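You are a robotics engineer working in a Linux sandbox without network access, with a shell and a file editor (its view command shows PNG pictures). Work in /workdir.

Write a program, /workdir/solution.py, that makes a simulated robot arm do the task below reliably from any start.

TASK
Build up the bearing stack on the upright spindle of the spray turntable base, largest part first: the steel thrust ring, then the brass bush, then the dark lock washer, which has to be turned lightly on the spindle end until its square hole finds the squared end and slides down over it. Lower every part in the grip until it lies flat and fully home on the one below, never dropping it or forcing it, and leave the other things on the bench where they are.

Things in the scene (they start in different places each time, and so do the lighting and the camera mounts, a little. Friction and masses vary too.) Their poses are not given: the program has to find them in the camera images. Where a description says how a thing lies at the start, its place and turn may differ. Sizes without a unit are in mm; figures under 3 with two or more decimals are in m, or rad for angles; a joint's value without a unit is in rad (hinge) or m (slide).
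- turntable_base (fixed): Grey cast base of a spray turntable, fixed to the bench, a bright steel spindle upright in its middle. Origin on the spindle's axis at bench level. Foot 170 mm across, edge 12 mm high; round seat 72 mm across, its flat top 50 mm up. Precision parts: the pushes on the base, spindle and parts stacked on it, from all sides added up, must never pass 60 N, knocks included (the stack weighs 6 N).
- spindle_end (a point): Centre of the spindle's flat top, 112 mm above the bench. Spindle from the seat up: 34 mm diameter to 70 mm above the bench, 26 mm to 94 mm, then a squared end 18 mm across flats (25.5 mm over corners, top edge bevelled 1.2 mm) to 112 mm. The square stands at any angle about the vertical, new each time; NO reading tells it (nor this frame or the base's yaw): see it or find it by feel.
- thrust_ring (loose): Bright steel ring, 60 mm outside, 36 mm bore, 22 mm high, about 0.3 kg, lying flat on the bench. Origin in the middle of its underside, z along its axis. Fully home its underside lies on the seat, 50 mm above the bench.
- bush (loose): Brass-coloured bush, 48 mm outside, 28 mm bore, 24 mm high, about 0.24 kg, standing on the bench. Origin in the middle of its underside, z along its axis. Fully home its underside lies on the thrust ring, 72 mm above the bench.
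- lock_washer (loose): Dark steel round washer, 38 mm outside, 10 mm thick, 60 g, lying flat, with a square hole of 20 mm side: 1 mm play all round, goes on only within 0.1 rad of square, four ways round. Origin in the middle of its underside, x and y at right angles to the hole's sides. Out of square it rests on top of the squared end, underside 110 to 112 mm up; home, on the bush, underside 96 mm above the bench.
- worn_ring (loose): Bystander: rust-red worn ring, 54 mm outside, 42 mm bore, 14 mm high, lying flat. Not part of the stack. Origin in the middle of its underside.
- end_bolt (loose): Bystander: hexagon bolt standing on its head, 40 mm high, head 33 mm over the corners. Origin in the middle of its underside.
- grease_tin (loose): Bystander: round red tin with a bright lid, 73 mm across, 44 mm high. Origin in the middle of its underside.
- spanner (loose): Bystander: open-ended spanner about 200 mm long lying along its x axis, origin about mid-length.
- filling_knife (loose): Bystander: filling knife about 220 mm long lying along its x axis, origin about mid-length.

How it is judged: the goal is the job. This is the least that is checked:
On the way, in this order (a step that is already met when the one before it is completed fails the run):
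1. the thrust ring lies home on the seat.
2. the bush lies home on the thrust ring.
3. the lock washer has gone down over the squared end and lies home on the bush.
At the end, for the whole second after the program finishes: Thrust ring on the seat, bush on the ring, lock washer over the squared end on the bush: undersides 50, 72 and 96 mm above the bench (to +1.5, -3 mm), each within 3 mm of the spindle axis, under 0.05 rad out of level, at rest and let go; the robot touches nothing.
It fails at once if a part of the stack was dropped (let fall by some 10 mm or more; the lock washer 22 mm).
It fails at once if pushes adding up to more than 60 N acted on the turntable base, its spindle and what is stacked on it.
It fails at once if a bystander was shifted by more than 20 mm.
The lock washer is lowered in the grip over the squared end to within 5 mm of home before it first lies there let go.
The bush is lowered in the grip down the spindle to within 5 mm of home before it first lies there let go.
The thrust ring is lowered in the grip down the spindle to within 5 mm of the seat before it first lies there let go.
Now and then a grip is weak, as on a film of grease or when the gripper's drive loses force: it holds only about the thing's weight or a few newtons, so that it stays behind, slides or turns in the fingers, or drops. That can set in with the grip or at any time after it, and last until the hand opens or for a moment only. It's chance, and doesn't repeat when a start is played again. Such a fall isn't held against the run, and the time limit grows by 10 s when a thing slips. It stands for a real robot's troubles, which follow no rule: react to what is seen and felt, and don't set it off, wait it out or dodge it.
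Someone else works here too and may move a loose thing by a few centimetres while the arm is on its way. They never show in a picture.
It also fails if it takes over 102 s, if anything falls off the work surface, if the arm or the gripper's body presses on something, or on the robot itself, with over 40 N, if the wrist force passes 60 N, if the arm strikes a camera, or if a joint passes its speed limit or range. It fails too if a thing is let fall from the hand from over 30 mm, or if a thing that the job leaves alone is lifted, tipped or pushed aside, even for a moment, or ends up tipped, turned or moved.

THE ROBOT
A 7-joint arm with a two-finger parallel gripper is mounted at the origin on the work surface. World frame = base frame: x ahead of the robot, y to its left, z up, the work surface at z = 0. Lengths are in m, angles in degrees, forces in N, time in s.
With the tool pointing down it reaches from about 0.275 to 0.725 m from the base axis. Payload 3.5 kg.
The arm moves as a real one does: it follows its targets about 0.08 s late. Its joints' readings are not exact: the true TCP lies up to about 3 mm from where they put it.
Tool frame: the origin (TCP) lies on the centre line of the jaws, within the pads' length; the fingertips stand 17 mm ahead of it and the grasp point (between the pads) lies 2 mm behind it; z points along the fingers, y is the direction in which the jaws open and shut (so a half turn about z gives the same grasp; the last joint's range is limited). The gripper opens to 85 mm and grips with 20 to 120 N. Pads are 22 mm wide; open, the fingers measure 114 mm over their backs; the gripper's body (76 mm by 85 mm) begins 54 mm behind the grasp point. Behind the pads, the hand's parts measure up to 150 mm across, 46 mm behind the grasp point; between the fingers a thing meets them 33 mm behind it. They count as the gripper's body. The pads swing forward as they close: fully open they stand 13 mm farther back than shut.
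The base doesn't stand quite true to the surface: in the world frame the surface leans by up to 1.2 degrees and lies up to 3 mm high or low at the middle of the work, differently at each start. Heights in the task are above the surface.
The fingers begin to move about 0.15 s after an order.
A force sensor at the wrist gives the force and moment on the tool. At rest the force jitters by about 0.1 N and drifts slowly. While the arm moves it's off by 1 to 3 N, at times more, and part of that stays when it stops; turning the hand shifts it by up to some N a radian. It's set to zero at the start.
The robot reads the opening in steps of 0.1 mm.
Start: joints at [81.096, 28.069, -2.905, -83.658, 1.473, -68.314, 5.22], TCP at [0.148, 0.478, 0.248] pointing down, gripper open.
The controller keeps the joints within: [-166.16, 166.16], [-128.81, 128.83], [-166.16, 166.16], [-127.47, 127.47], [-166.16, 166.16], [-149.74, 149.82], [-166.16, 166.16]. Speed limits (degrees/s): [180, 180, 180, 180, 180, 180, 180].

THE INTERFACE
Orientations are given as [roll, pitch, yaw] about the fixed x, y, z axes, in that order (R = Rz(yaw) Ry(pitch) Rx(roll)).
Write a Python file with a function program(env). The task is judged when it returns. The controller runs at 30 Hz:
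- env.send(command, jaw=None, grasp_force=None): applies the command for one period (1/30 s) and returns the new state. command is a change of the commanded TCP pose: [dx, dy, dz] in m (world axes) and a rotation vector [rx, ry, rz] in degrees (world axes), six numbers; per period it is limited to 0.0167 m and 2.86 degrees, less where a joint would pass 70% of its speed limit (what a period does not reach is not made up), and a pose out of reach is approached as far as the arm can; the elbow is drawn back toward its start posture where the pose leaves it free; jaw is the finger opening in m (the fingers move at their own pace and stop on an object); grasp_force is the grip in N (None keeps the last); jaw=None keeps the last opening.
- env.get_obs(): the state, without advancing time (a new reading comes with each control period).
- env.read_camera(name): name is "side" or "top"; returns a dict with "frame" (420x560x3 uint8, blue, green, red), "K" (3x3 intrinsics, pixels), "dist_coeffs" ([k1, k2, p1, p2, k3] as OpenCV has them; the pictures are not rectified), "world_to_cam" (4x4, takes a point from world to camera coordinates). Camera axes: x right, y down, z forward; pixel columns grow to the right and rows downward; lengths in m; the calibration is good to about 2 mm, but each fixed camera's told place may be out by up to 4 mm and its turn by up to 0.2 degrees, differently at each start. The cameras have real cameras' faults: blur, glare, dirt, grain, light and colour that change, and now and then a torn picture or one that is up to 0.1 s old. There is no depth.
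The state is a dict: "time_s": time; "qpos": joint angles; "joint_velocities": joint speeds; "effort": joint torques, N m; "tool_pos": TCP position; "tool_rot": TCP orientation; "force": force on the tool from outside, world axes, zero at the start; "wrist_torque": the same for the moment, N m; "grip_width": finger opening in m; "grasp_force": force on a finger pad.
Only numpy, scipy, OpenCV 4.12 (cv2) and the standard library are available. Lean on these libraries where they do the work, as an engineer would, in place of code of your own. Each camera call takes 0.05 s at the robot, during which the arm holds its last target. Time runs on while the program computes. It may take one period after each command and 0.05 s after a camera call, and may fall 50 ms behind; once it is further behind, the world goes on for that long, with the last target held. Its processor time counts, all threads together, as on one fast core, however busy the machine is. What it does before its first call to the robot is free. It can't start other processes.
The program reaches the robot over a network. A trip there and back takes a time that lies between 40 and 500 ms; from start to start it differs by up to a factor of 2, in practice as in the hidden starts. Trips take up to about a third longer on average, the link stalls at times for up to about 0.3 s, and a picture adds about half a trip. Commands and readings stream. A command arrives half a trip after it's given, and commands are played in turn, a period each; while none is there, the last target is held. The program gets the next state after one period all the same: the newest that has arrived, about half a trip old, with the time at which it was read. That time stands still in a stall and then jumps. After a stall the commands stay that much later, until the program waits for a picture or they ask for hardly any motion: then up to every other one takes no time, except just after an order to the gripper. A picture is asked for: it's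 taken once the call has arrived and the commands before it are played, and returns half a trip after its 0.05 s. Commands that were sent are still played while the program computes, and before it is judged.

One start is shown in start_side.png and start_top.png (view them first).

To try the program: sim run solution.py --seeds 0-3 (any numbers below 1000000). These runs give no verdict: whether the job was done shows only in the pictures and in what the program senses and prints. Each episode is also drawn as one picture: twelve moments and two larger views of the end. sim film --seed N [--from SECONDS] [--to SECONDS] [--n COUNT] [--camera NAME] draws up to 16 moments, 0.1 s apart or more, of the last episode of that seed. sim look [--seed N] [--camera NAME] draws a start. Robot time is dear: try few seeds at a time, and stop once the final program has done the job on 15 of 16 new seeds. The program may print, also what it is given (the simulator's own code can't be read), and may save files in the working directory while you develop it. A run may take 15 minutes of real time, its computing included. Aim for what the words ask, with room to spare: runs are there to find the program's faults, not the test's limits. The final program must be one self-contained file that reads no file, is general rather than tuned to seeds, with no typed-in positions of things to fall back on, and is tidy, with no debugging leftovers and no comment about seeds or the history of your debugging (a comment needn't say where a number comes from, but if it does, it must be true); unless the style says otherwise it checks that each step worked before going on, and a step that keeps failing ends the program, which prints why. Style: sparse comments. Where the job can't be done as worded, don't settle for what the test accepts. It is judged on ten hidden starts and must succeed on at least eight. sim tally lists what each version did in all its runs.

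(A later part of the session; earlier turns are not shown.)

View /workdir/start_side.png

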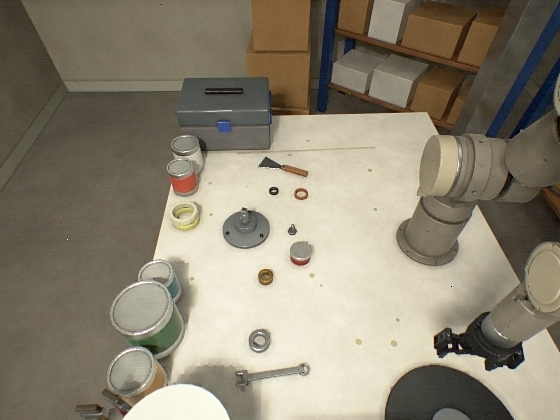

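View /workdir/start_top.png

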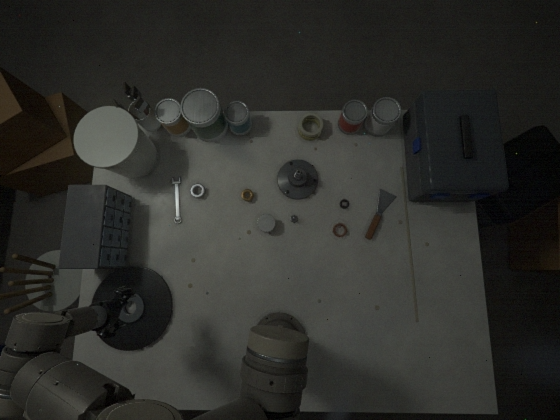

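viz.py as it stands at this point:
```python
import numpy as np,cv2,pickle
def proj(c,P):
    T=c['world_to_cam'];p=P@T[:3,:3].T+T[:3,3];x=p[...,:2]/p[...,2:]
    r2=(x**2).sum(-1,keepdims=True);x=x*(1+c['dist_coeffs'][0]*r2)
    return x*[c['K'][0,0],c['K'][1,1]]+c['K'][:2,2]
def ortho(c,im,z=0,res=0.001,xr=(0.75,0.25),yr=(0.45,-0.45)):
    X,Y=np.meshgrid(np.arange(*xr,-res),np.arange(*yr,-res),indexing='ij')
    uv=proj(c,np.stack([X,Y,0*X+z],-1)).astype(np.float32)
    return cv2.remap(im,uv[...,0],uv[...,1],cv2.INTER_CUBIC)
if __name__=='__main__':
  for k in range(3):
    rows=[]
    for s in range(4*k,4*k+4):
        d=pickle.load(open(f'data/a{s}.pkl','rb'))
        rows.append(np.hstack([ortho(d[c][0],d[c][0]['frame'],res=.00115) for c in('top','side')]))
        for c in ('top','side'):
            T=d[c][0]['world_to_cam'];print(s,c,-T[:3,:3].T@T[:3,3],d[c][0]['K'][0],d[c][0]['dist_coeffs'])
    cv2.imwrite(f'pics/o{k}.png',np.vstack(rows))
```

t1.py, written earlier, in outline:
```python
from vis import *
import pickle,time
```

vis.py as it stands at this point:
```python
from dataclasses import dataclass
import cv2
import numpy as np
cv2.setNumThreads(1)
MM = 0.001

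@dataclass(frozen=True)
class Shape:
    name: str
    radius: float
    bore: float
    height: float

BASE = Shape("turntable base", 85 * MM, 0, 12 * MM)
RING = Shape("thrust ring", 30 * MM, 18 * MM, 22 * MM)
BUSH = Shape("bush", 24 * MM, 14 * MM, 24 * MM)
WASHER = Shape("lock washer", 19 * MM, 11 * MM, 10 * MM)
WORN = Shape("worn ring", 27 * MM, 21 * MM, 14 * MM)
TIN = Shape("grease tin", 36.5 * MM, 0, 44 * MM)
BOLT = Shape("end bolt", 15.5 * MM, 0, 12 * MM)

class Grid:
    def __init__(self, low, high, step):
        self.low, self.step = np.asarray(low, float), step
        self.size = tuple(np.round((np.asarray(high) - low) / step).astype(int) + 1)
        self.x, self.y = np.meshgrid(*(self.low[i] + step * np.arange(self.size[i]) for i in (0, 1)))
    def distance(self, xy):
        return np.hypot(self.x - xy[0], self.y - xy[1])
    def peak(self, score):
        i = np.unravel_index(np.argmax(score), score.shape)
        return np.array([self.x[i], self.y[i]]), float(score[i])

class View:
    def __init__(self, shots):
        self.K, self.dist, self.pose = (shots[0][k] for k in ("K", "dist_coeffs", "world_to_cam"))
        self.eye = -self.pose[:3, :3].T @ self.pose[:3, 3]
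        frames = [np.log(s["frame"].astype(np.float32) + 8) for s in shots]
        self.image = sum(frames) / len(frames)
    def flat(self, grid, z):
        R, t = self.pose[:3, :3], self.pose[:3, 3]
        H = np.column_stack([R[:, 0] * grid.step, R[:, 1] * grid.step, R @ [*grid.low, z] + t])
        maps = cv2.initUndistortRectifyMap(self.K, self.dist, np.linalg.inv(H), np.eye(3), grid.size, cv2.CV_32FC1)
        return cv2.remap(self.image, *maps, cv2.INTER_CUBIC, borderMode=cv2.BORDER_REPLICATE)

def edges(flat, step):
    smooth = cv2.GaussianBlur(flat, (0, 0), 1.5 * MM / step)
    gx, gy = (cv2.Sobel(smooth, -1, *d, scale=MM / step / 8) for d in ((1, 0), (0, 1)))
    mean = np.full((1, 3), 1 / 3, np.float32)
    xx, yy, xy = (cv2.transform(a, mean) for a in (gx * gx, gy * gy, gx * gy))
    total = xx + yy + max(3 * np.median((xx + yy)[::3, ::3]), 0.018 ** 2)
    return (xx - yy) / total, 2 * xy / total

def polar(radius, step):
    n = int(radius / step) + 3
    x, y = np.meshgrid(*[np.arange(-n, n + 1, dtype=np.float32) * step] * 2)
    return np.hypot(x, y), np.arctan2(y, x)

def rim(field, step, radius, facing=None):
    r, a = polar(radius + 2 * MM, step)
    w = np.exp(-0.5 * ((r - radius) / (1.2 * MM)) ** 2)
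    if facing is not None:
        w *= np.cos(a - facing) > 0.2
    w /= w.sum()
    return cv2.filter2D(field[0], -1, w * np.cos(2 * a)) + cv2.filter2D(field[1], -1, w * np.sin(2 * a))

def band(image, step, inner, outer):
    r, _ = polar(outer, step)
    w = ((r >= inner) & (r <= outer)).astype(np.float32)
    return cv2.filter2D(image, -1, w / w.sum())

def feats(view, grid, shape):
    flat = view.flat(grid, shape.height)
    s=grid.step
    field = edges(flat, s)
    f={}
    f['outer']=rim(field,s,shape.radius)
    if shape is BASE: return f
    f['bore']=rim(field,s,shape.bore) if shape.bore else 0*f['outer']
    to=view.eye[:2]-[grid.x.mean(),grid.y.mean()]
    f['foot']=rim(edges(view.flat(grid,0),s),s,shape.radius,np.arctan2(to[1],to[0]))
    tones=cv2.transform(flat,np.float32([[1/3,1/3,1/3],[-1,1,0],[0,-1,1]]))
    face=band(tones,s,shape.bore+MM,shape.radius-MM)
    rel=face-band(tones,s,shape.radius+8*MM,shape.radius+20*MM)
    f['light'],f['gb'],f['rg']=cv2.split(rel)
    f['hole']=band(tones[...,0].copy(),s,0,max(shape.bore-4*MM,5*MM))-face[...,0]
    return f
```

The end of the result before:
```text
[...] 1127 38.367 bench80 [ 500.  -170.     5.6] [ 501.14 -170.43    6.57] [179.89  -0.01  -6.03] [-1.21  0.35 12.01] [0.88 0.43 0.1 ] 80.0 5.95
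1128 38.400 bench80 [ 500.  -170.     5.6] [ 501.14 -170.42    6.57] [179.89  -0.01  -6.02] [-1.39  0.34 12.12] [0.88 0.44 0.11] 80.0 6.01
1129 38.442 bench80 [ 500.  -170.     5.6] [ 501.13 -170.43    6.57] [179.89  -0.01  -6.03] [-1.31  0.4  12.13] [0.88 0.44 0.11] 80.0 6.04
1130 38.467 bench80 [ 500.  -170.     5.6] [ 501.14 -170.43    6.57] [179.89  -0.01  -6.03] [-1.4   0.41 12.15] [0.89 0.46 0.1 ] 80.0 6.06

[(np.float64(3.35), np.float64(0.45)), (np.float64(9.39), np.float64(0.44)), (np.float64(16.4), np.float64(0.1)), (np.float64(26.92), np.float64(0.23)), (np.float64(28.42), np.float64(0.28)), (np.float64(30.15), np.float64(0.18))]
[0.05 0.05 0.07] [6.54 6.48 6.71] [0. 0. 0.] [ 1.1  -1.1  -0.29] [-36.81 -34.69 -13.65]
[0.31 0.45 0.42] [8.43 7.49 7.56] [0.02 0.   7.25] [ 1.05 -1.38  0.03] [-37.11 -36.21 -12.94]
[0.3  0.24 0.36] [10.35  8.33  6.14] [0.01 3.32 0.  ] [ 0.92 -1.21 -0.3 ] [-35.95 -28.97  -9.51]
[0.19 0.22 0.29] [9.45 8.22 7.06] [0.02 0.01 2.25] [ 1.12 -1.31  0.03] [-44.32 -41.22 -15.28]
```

```bash
cd /workdir; cat > t2.py <<'E'
from viz import *
rows=[]
for s in (10,2):
    d=pickle.load(open(f'data/a{s}.pkl','rb'))
    r=np.hstack([ortho(d[c][0],d[c][0]['frame'],res=.0015,xr=(1.0,.25),yr=(.65,-.65)) for c in('top','side')])
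    for x in (.7,.8,.9):cv2.line(r,(0,int((1-x)/.0015)),(2000,int((1-x)/.0015)),(0,0,255))
    rows.append(r)
cv2.imwrite('pics/v.png',np.vstack(rows))
from vis import *
import cProfile
g=Grid((.25,-.5),(.76,.5),2*MM);v=View(d['top'][:2])
cProfile.run('feats(v,g,RING)',sort='tottime')
E
python3 t2.py | head -20
```

View /workdir/pics/v.png

```text
         7607 function calls (7574 primitive calls) in 0.540 seconds

   Ordered by: internal time

   ncalls  tottime  percall  cumtime  percall filename:lineno(function)
        9    0.502    0.056    0.502    0.056 {filter2D}
        2    0.008    0.004    0.024    0.012 vis.py:45(edges)
        2    0.007    0.004    0.007    0.004 {remap}
        7    0.002    0.000    0.002    0.000 {transform}
        2    0.002    0.001    0.002    0.001 {GaussianBlur}
        6    0.002    0.000    0.002    0.000 {method 'read' of '_io.BufferedReader' objects}
        4    0.002    0.000    0.002    0.000 {Sobel}
        3    0.001    0.000    0.001    0.000 {built-in method marshal.loads}
        2    0.001    0.001    0.001    0.001 {initUndistortRectifyMap}
        1    0.001    0.001    0.540    0.540 vis.py:71(feats)
        3    0.001    0.000    0.266    0.089 vis.py:58(rim)
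       28    0.001    0.000    0.001    0.000 inspect.py:900(cleandoc)
        1    0.001    0.001    0.001    0.001 {split}
       27    0.001    0.000    0.001    0.000 {built-in method builtins.__build_class__}
        1    0.001    0.001    0.004    0.004 core.py:1(<module>)
Traceback (most recent call last):
  File "/workdir/t2.py", line 12, in <module>
    cProfile.run('feats(v,g,RING)',sort='tottime')
    ~~~~~~~~~~~~^^^^^^^^^^^^^^^^^^^^^^^^^^^^^^^^^^
BrokenPipeError: [Errno 32] Broken pipe
```

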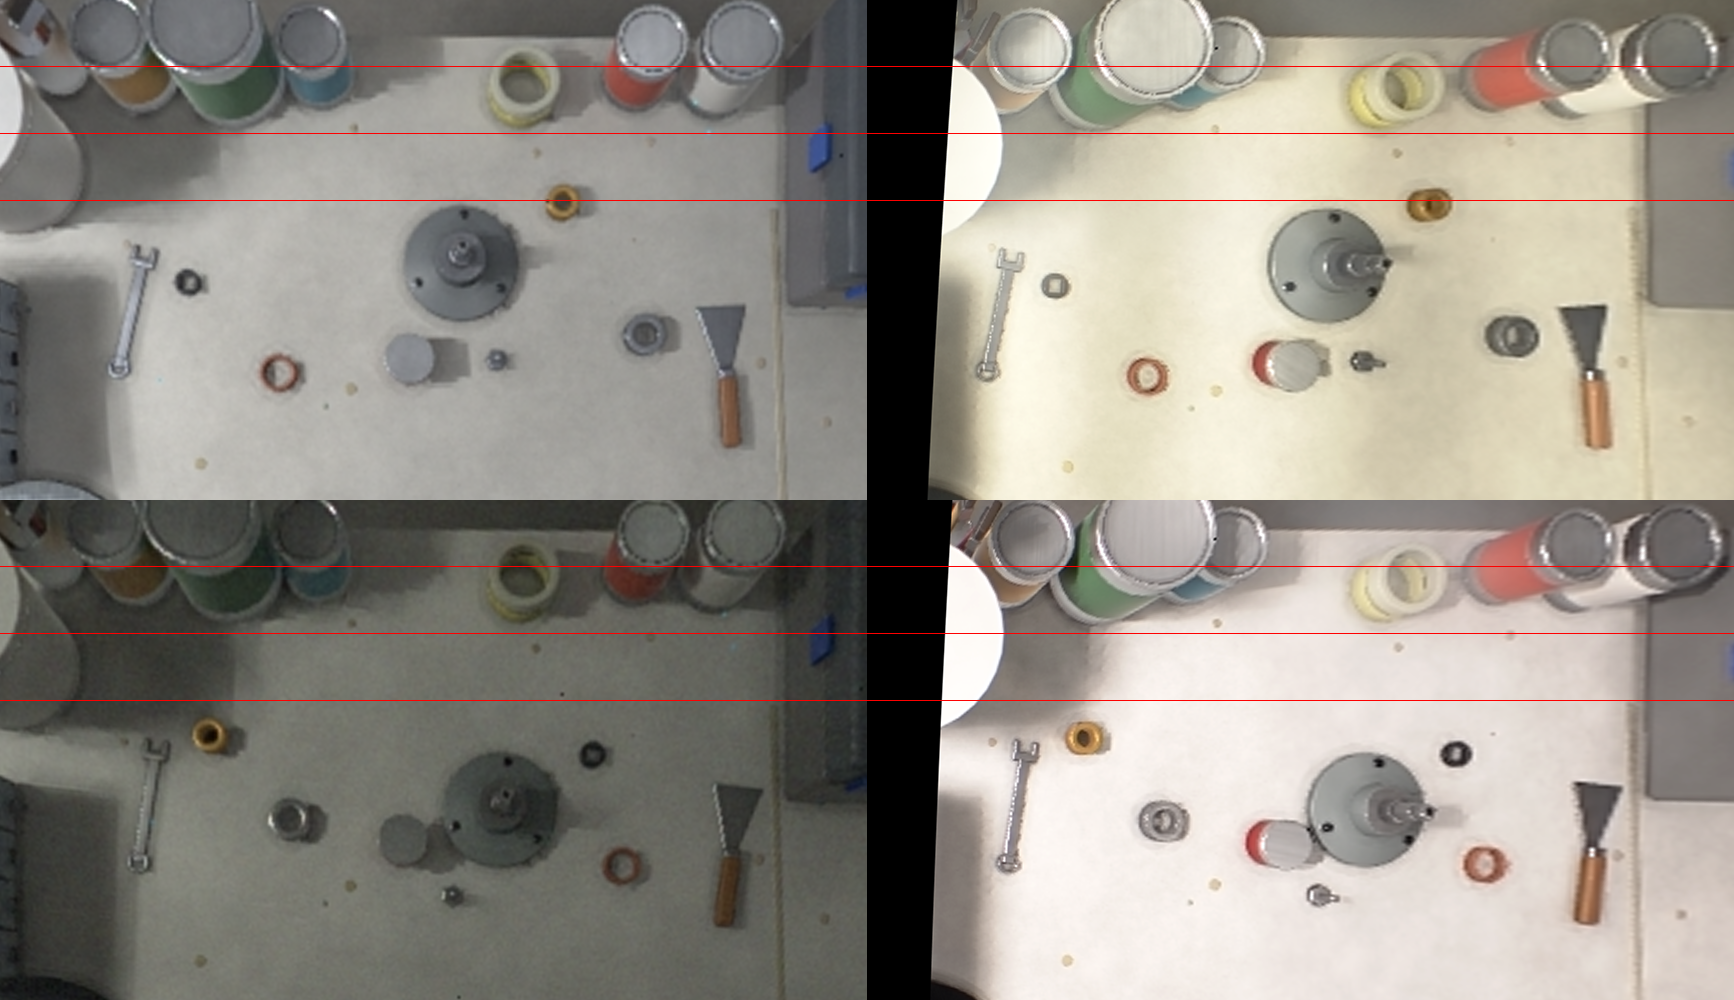

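```bash
cd /workdir; cat > part1.py <<'E'
"""Stack the thrust ring, the bush and the lock washer on the turntable spindle.

The cameras place things to a few millimetres. The rest is done by touch: the
fingers feel for the spindle's axis and top, and each part is centred in the
hand by gripping it twice, a quarter turn apart.
"""
from collections import deque
from dataclasses import dataclass

import cv2
import numpy as np
from scipy.spatial.transform import Rotation

cv2.setNumThreads(1)

MM = 0.001
RATE = 30
UP = np.array([0.0, 0.0, 1.0])


@dataclass(frozen=True)
class Shape:
    name: str
    radius: float
    bore: float
    height: float


@dataclass(frozen=True)
class Part(Shape):
    home: float    # height of the underside when fully home
    ledges: tuple  # heights at which it can catch on the way down
    tip: float     # height of the fingertips above the underside in the grip


RING = Part("thrust ring", 30 * MM, 18 * MM, 22 * MM, 50 * MM, (112 * MM, 70 * MM), 8 * MM)
BUSH = Part("bush", 24 * MM, 14 * MM, 24 * MM, 72 * MM, (112 * MM, 94 * MM), 6 * MM)
WASHER = Part("lock washer", 19 * MM, 11 * MM, 10 * MM, 96 * MM, (112 * MM,), 2 * MM)
BASE = Shape("turntable base", 85 * MM, 0, 12 * MM)
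WORN = Shape("worn ring", 27 * MM, 21 * MM, 14 * MM)
TIN = Shape("grease tin", 36.5 * MM, 0, 44 * MM)
BOLT = Shape("end bolt", 16 * MM, 0, 12 * MM)

SPINDLE_TOP = 112 * MM
SPINDLE_WAIST = 26 * MM
WAIST_HEIGHT = 80 * MM
REACH = (0.29, 0.72)
WORK_AREA = ((0.25, -0.52), (0.77, 0.52))
LEAST_MATCH = {BASE: 0.35, BUSH: 1.6, WASHER: 1.6, WORN: 1.2, TIN: 0.6, RING: 0.9, BOLT: 0.6}


class Failure(Exception):
    """A step cannot be done and the job has to stop."""


class Mishap(Exception):
    """A step went wrong but may be tried again."""


# ---------------------------------------------------------------- seeing

class Grid:
    """A regular raster over the bench."""

    def __init__(self, low, high, step):
        self.low, self.step = np.asarray(low, float), step
        self.size = tuple(int(n) + 1 for n in np.round((np.asarray(high) - low) / step))
        self.x, self.y = np.meshgrid(*(self.low[i] + step * np.arange(self.size[i]) for i in (0, 1)))

    @classmethod
    def around(cls, xy, reach, step):
        return cls(np.asarray(xy) - reach, np.asarray(xy) + reach, step)

    def distance(self, xy):
        return np.hypot(self.x - xy[0], self.y - xy[1])

    def peak(self, score):
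        i = np.unravel_index(np.argmax(score), score.shape)
        return np.array([self.x[i], self.y[i]]), float(score[i])

    def sample(self, field, xy):
        cell = np.clip(np.round((xy - self.low) / self.step).astype(int), 0, np.array(self.size) - 1)
        return field[cell[..., 1], cell[..., 0]]


class View:
    """Log-brightness picture of one camera; `shift` is its measured error on the bench."""

    def __init__(self, shots, shift):
        self.K, self.dist, self.pose = (shots[0][k] for k in ("K", "dist_coeffs", "world_to_cam"))
        self.shift = shift
        self.eye = -self.pose[:3, :3].T @ self.pose[:3, 3]
        frames = [np.log(shot["frame"].astype(np.float32) + 8) for shot in shots]
        self.image = sum(frames) / len(frames)

    def slope(self, xy):
        """How far a thing's apparent place moves per unit of height assumed for it."""
        return (self.eye[:2] - xy) / self.eye[2]

    def flat(self, grid, z):
        R, t = self.pose[:3, :3], self.pose[:3, 3]
        corner = R @ [*(grid.low - self.shift), z] + t
        H = np.column_stack([R[:, 0] * grid.step, R[:, 1] * grid.step, corner])
        maps = cv2.initUndistortRectifyMap(self.K, self.dist, np.linalg.inv(H), np.eye(3), grid.size, cv2.CV_32FC1)
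        return cv2.remap(self.image, *maps, cv2.INTER_CUBIC, borderMode=cv2.BORDER_REPLICATE)


def edges(flat, step):
    """Edge direction as (cos 2a, sin 2a), of length near 1 on any clear edge."""
    smooth = cv2.GaussianBlur(flat, (0, 0), 1.5 * MM / step)
    gx, gy = (cv2.Sobel(smooth, -1, *order, scale=MM / step / 8) for order in ((1, 0), (0, 1)))
    mean = np.full((1, 3), 1 / 3, np.float32)
    xx, yy, xy = (cv2.transform(a, mean) for a in (gx * gx, gy * gy, gx * gy))
    total = xx + yy + max(3 * float(np.median((xx + yy)[::3, ::3])), 0.018 ** 2)
    return (xx - yy) / total, 2 * xy / total


def polar(radius, step):
    n = int(radius / step) + 1
    x, y = np.meshgrid(*[np.arange(-n, n + 1) * step] * 2)
    return np.hypot(x, y), np.arctan2(y, x)


def correlate(image, kernel):
    n = len(kernel) // 2
    padded = cv2.copyMakeBorder(image, n, n, n, n, cv2.BORDER_REPLICATE)
    return cv2.matchTemplate(padded, kernel.astype(np.float32), cv2.TM_CCORR)


def rim(field, step, radius, facing=None):
    """Mean agreement of the edges with a circle, or with its side that faces a direction."""
    r, a = polar(radius + 3 * MM, step)
    w = np.clip(1 - abs(r - radius) / (3 * MM), 0, 1)
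    if facing is not None:
        w *= np.cos(a - facing) > 0.2
    w /= w.sum()
    return correlate(field[0], w * np.cos(2 * a)) + correlate(field[1], w * np.sin(2 * a))


def band(image, step, inner, outer, facing=None):
    r, a = polar(outer, step)
    w = (r >= inner) & (r <= outer)
    if facing is not None:
        w &= np.cos(a - facing) > 0.6
    return correlate(image, w / w.sum())


def match(view, grid, shape, floor):
    """Scores for the shape standing at each cell: by its outline, and by its colours."""
    step = grid.step
    top = view.flat(grid, floor + shape.height)
    field = edges(top, step)
    outline = rim(field, step, shape.radius)
    if shape is BASE:
        return outline, 0
    slope = view.slope(np.array([grid.x.mean(), grid.y.mean()]))
    facing = np.arctan2(slope[1], slope[0])
    foot = view.flat(grid, floor)
    outline += 0.4 * rim(edges(foot, step), step, shape.radius, facing)
    if shape.bore:
        outline += 0.6 * rim(field, step, shape.bore)

    def contrast(tone):
        face = band(tone, step, shape.bore + MM, shape.radius - MM)
        return face - band(tone, step, shape.radius + 8 * MM, shape.radius + 20 * MM)

    blue, green, red = cv2.split(top)
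    if shape is TIN:
        wall = foot[..., 2] - foot[..., 1]
        wall = band(wall, step, shape.radius - 12 * MM, shape.radius, facing) - band(red - green, step, 0, 28 * MM)
        return outline, 2 * np.clip(wall, 0, 0.3) - np.clip(2 * band(np.hypot(*field), step, 0, 26 * MM), 0, 0.6)
    if shape is BOLT:
        return outline, np.clip(-contrast(green), 0, 0.4)
    hole = band(green, step, 0, shape.bore - 4 * MM) - band(green, step, shape.bore + MM, shape.radius - MM)
    if shape is BUSH:
        return outline, 3 * np.minimum(contrast(green - blue), 0.25) + np.clip(-hole, -0.3, 0.3)
    if shape is WASHER:
        return outline, np.clip(-contrast(green), 0, 0.5) + np.clip(hole, -0.3, 0.3)
    if shape is WORN:
        return outline, 2 * np.minimum(contrast(red - green), 0.2) + np.clip(hole, -0.3, 0.3)
    return outline, np.clip(-hole, -0.3, 0.2)


def pinpoint(view, shape, xy, floor, reach=10 * MM):
    grid = Grid.around(xy, shape.radius + reach + 22 * MM, MM)
    outline, colour = match(view, grid, shape, floor)
    found, _ = grid.peak(np.where(grid.distance(xy) <= reach, outline + 0.5 * colour, -9))
    return found, float(grid.sample(outline + colour, found))


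def find(views, shape, grid, taken, floor):
    """Best place for the shape in all views together, clear of the things in `taken`."""
    scores = [sum(match(view, grid, shape, floor)) for view in views]
    slack = cv2.getStructuringElement(cv2.MORPH_ELLIPSE, (5, 5))
    score = sum(cv2.dilate(s, slack) + 0.1 * s for s in scores) / (1.1 * len(views))
    for other, xy in taken.items():
        score[grid.distance(xy) < other.radius + 0.5 * shape.radius] = -9
    return grid.peak(score)


def triangulate(views, shape, xy, floor):
    """Place on the bench that suits all views, allowing for a few millimetres of height."""
    rows, seen = [[0, 0, 0.4]], [0]
    for view in views:
        rows.extend(np.column_stack([np.eye(2), -view.slope(xy)]))
        seen.extend(pinpoint(view, shape, xy, floor)[0])
    return np.linalg.lstsq(np.array(rows), np.array(seen), rcond=None)[0][:2]


def long_things(views, grid, things):
    """Mask of the hand tools: long runs of edges that belong to none of the round things."""
    strengths = [cv2.blur(np.hypot(*edges(view.flat(grid, 4 * MM), grid.step)), (3, 3)) for view in views]
    mask = sum(strengths) / len(views) > 0.3
    for shape, xy in things.items():
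        mask &= grid.distance(xy) > shape.radius + 10 * MM
    mask = cv2.morphologyEx(mask.astype(np.uint8), cv2.MORPH_CLOSE, np.ones((3, 3), np.uint8))
    tools = np.zeros_like(mask)
    for contour in cv2.findContours(mask, cv2.RETR_EXTERNAL, cv2.CHAIN_APPROX_SIMPLE)[0]:
        if max(cv2.minAreaRect(contour)[1]) * grid.step > 80 * MM:
            cv2.drawContours(tools, [contour], 0, 1, cv2.FILLED)
    return cv2.erode(tools, np.ones((3, 3), np.uint8))
E
cat > t3.py <<'E'
from part1 import *
import pickle,time,sys
from t1 import truth
K={BASE:'A',RING:'R',BUSH:'B',WASHER:'W',WORN:'O',TIN:'T',BOLT:'E'}
g=Grid(*WORK_AREA,2.5*MM);ims=[]
for s in range(12):
    d=pickle.load(open(f'data/a{s}.pkl','rb'));t=time.process_time()
    V=[View(d[c][:2],np.zeros(2)) for c in('top','side')]
    xy,sc=find(V,BASE,g,{},0);ps=[pinpoint(v,BASE,xy,0,14*MM)[0] for v in V];xy=np.mean(ps,0)
    for v,p in zip(V,ps):v.shift=xy-p
    T={BASE:xy};out='%2d %.2f'%(s,sc)
    for sh in (BUSH,WASHER,WORN,TIN,RING,BOLT):
        p,sc=find(V,sh,g,T,0);T[sh]=triangulate(V,sh,p,0)
        t0=time.process_time();_,s2=find(V,sh,g,T,0);q,s3=pinpoint(V[1],sh,p,0);t+=time.process_time()-t0
        out+=' |%s %.2f/%.2f s%.2f %2.0f %s'%(K[sh],sc,s2,s3,np.linalg.norm(T[sh]-truth(s,K[sh]))*1e3,np.round((q-T[sh])*1e3).astype(int))
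    m=long_things(V,g,T);print(out,'%.2fs'%(time.process_time()-t))
    im=np.exp(V[0].flat(g,.004));im=np.clip(im*170/np.median(im),0,255).astype(np.uint8);im[m>0,2]=255;im[m>0,0]=0
    for sh,p in T.items():cv2.circle(im,np.int32((p-g.low)/g.step*16),int(sh.radius/g.step*16),(0,255,0),1,cv2.LINE_AA,4)
    ims.append(im.transpose(1,0,2)[::-1,::-1])
cv2.imwrite('pics/v.png',cv2.resize(np.vstack([np.hstack(ims[i:i+3]) for i in range(0,12,3)]),None,fx=1.4,fy=1.4))
E
python3 t3.py
```

View /workdir/pics/v.png

```text
 0 0.49 |B 2.49/1.26 s2.61  5 [2 6] |W 2.24/1.47 s2.15  2 [ 2 11] |O 1.71/1.09 s2.15  8 [ 3 -2] |T 0.99/0.31 s1.49  9 [ 0 -1] |R 1.45/0.57 s1.72 11 [ 1 -2] |E 1.20/0.94 s1.31  7 [2 5] 0.47s
 1 0.70 |B 2.52/1.29 s2.67  8 [0 0] |W 2.30/1.63 s2.11  1 [0 6] |O 2.10/0.95 s2.21  6 [1 1] |T 0.96/0.24 s1.32  8 [ 1 -1] |R 1.43/0.67 s1.52  1 [-1 -3] |E 1.28/1.13 s1.13 439 [2 1] 0.47s
 2 0.66 |B 2.49/1.32 s2.54  9 [ 0 -4] |W 2.48/1.58 s2.36  7 [-1  5] |O 2.14/1.14 s2.07  7 [0 2] |T 1.07/0.22 s1.30  5 [-1 -1] |R 1.42/0.61 s1.50  4 [-1 -4] |E 1.31/1.07 s1.23  2 [0 1] 0.43s
 3 0.64 |B 2.47/1.36 s2.41  9 [-2  1] |W 2.42/1.53 s2.33  3 [-1  2] |O 2.02/1.14 s1.95  4 [-1  3] |T 1.00/0.20 s1.45  4 [-1  1] |R 1.44/0.58 s1.38  7 [-1  1] |E 1.26/0.98 s1.35  3 [0 5] 0.43s
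 4 0.62 |B 2.50/1.62 s2.35  7 [0 0] |W 2.38/1.38 s2.23  3 [0 3] |O 2.05/1.14 s2.00  1 [0 2] |T 0.87/0.30 s0.91  4 [-1 -5] |R 1.37/0.65 s1.42  5 [-1 -1] |E 1.33/0.98 s1.26  0 [0 0] 0.45s
 5 0.65 |B 2.43/1.29 s2.43  5 [2 3] |W 2.34/1.42 s2.53  5 [0 0] |O 2.06/1.09 s1.99  5 [ 0 -1] |T 0.93/0.25 s1.13  6 [ 1 -2] |R 1.20/0.57 s1.15  4 [1 0] |E 1.42/1.11 s1.21  1 [3 3] 0.46s
 6 0.69 |B 2.43/1.31 s2.59  6 [1 0] |W 2.45/1.44 s2.29  2 [0 5] |O 2.01/0.88 s1.93  6 [0 8] |T 0.88/0.28 s1.42  6 [ 1 -1] |R 1.38/0.62 s1.39  5 [1 0] |E 1.33/1.22 s1.16  2 [0 2] 0.43s
 7 0.63 |B 2.43/1.44 s2.46  5 [0 3] |W 2.38/1.31 s2.19  1 [0 5] |O 1.98/1.07 s1.86  3 [-1  1] |T 0.95/0.26 s1.27  6 [-2  1] |R 1.30/0.56 s1.33  6 [-1 -2] |E 1.25/1.08 s1.18  3 [0 4] 0.44s
 8 0.74 |B 2.51/1.35 s2.57  7 [-2 -1] |W 2.43/1.61 s2.20  4 [ 0 -2] |O 2.12/1.01 s2.08  4 [-1 -3] |T 0.95/0.21 s1.31  7 [-3 -4] |R 1.45/0.64 s1.55  8 [-1 -1] |E 1.08/1.03 s1.00 363 [-1 -8] 0.43s
 9 0.65 |B 2.43/1.32 s2.61  4 [-1 -3] |W 2.35/1.51 s2.19  7 [0 3] |O 2.13/1.04 s2.13  8 [ 1 -2] |T 0.90/0.30 s1.27  7 [ 0 -1] |R 1.41/0.55 s1.56  6 [-1 -1] |E 0.98/0.98 s1.21  3 [1 0] 0.43s
10 0.68 |B 2.49/1.32 s2.50  9 [-1  3] |W 2.43/1.50 s2.45  3 [-1  0] |O 2.13/1.03 s2.11  5 [-1  0] |T 0.96/0.14 s1.20  6 [-1 -1] |R 1.30/0.68 s1.22 10 [ 1 -1] |E 1.30/0.91 s1.21  5 [ 0 -2] 0.43s
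11 0.62 |B 2.31/1.15 s2.39  5 [-1 -1] |W 2.34/1.52 s2.45  2 [0 2] |O 2.10/0.97 s2.15  2 [0 1] |T 0.86/0.18 s1.09  2 [-2 -3] |R 1.21/0.58 s1.30  6 [0 2] |E 1.04/1.01 s0.94  4 [0 2] 0.43s
```

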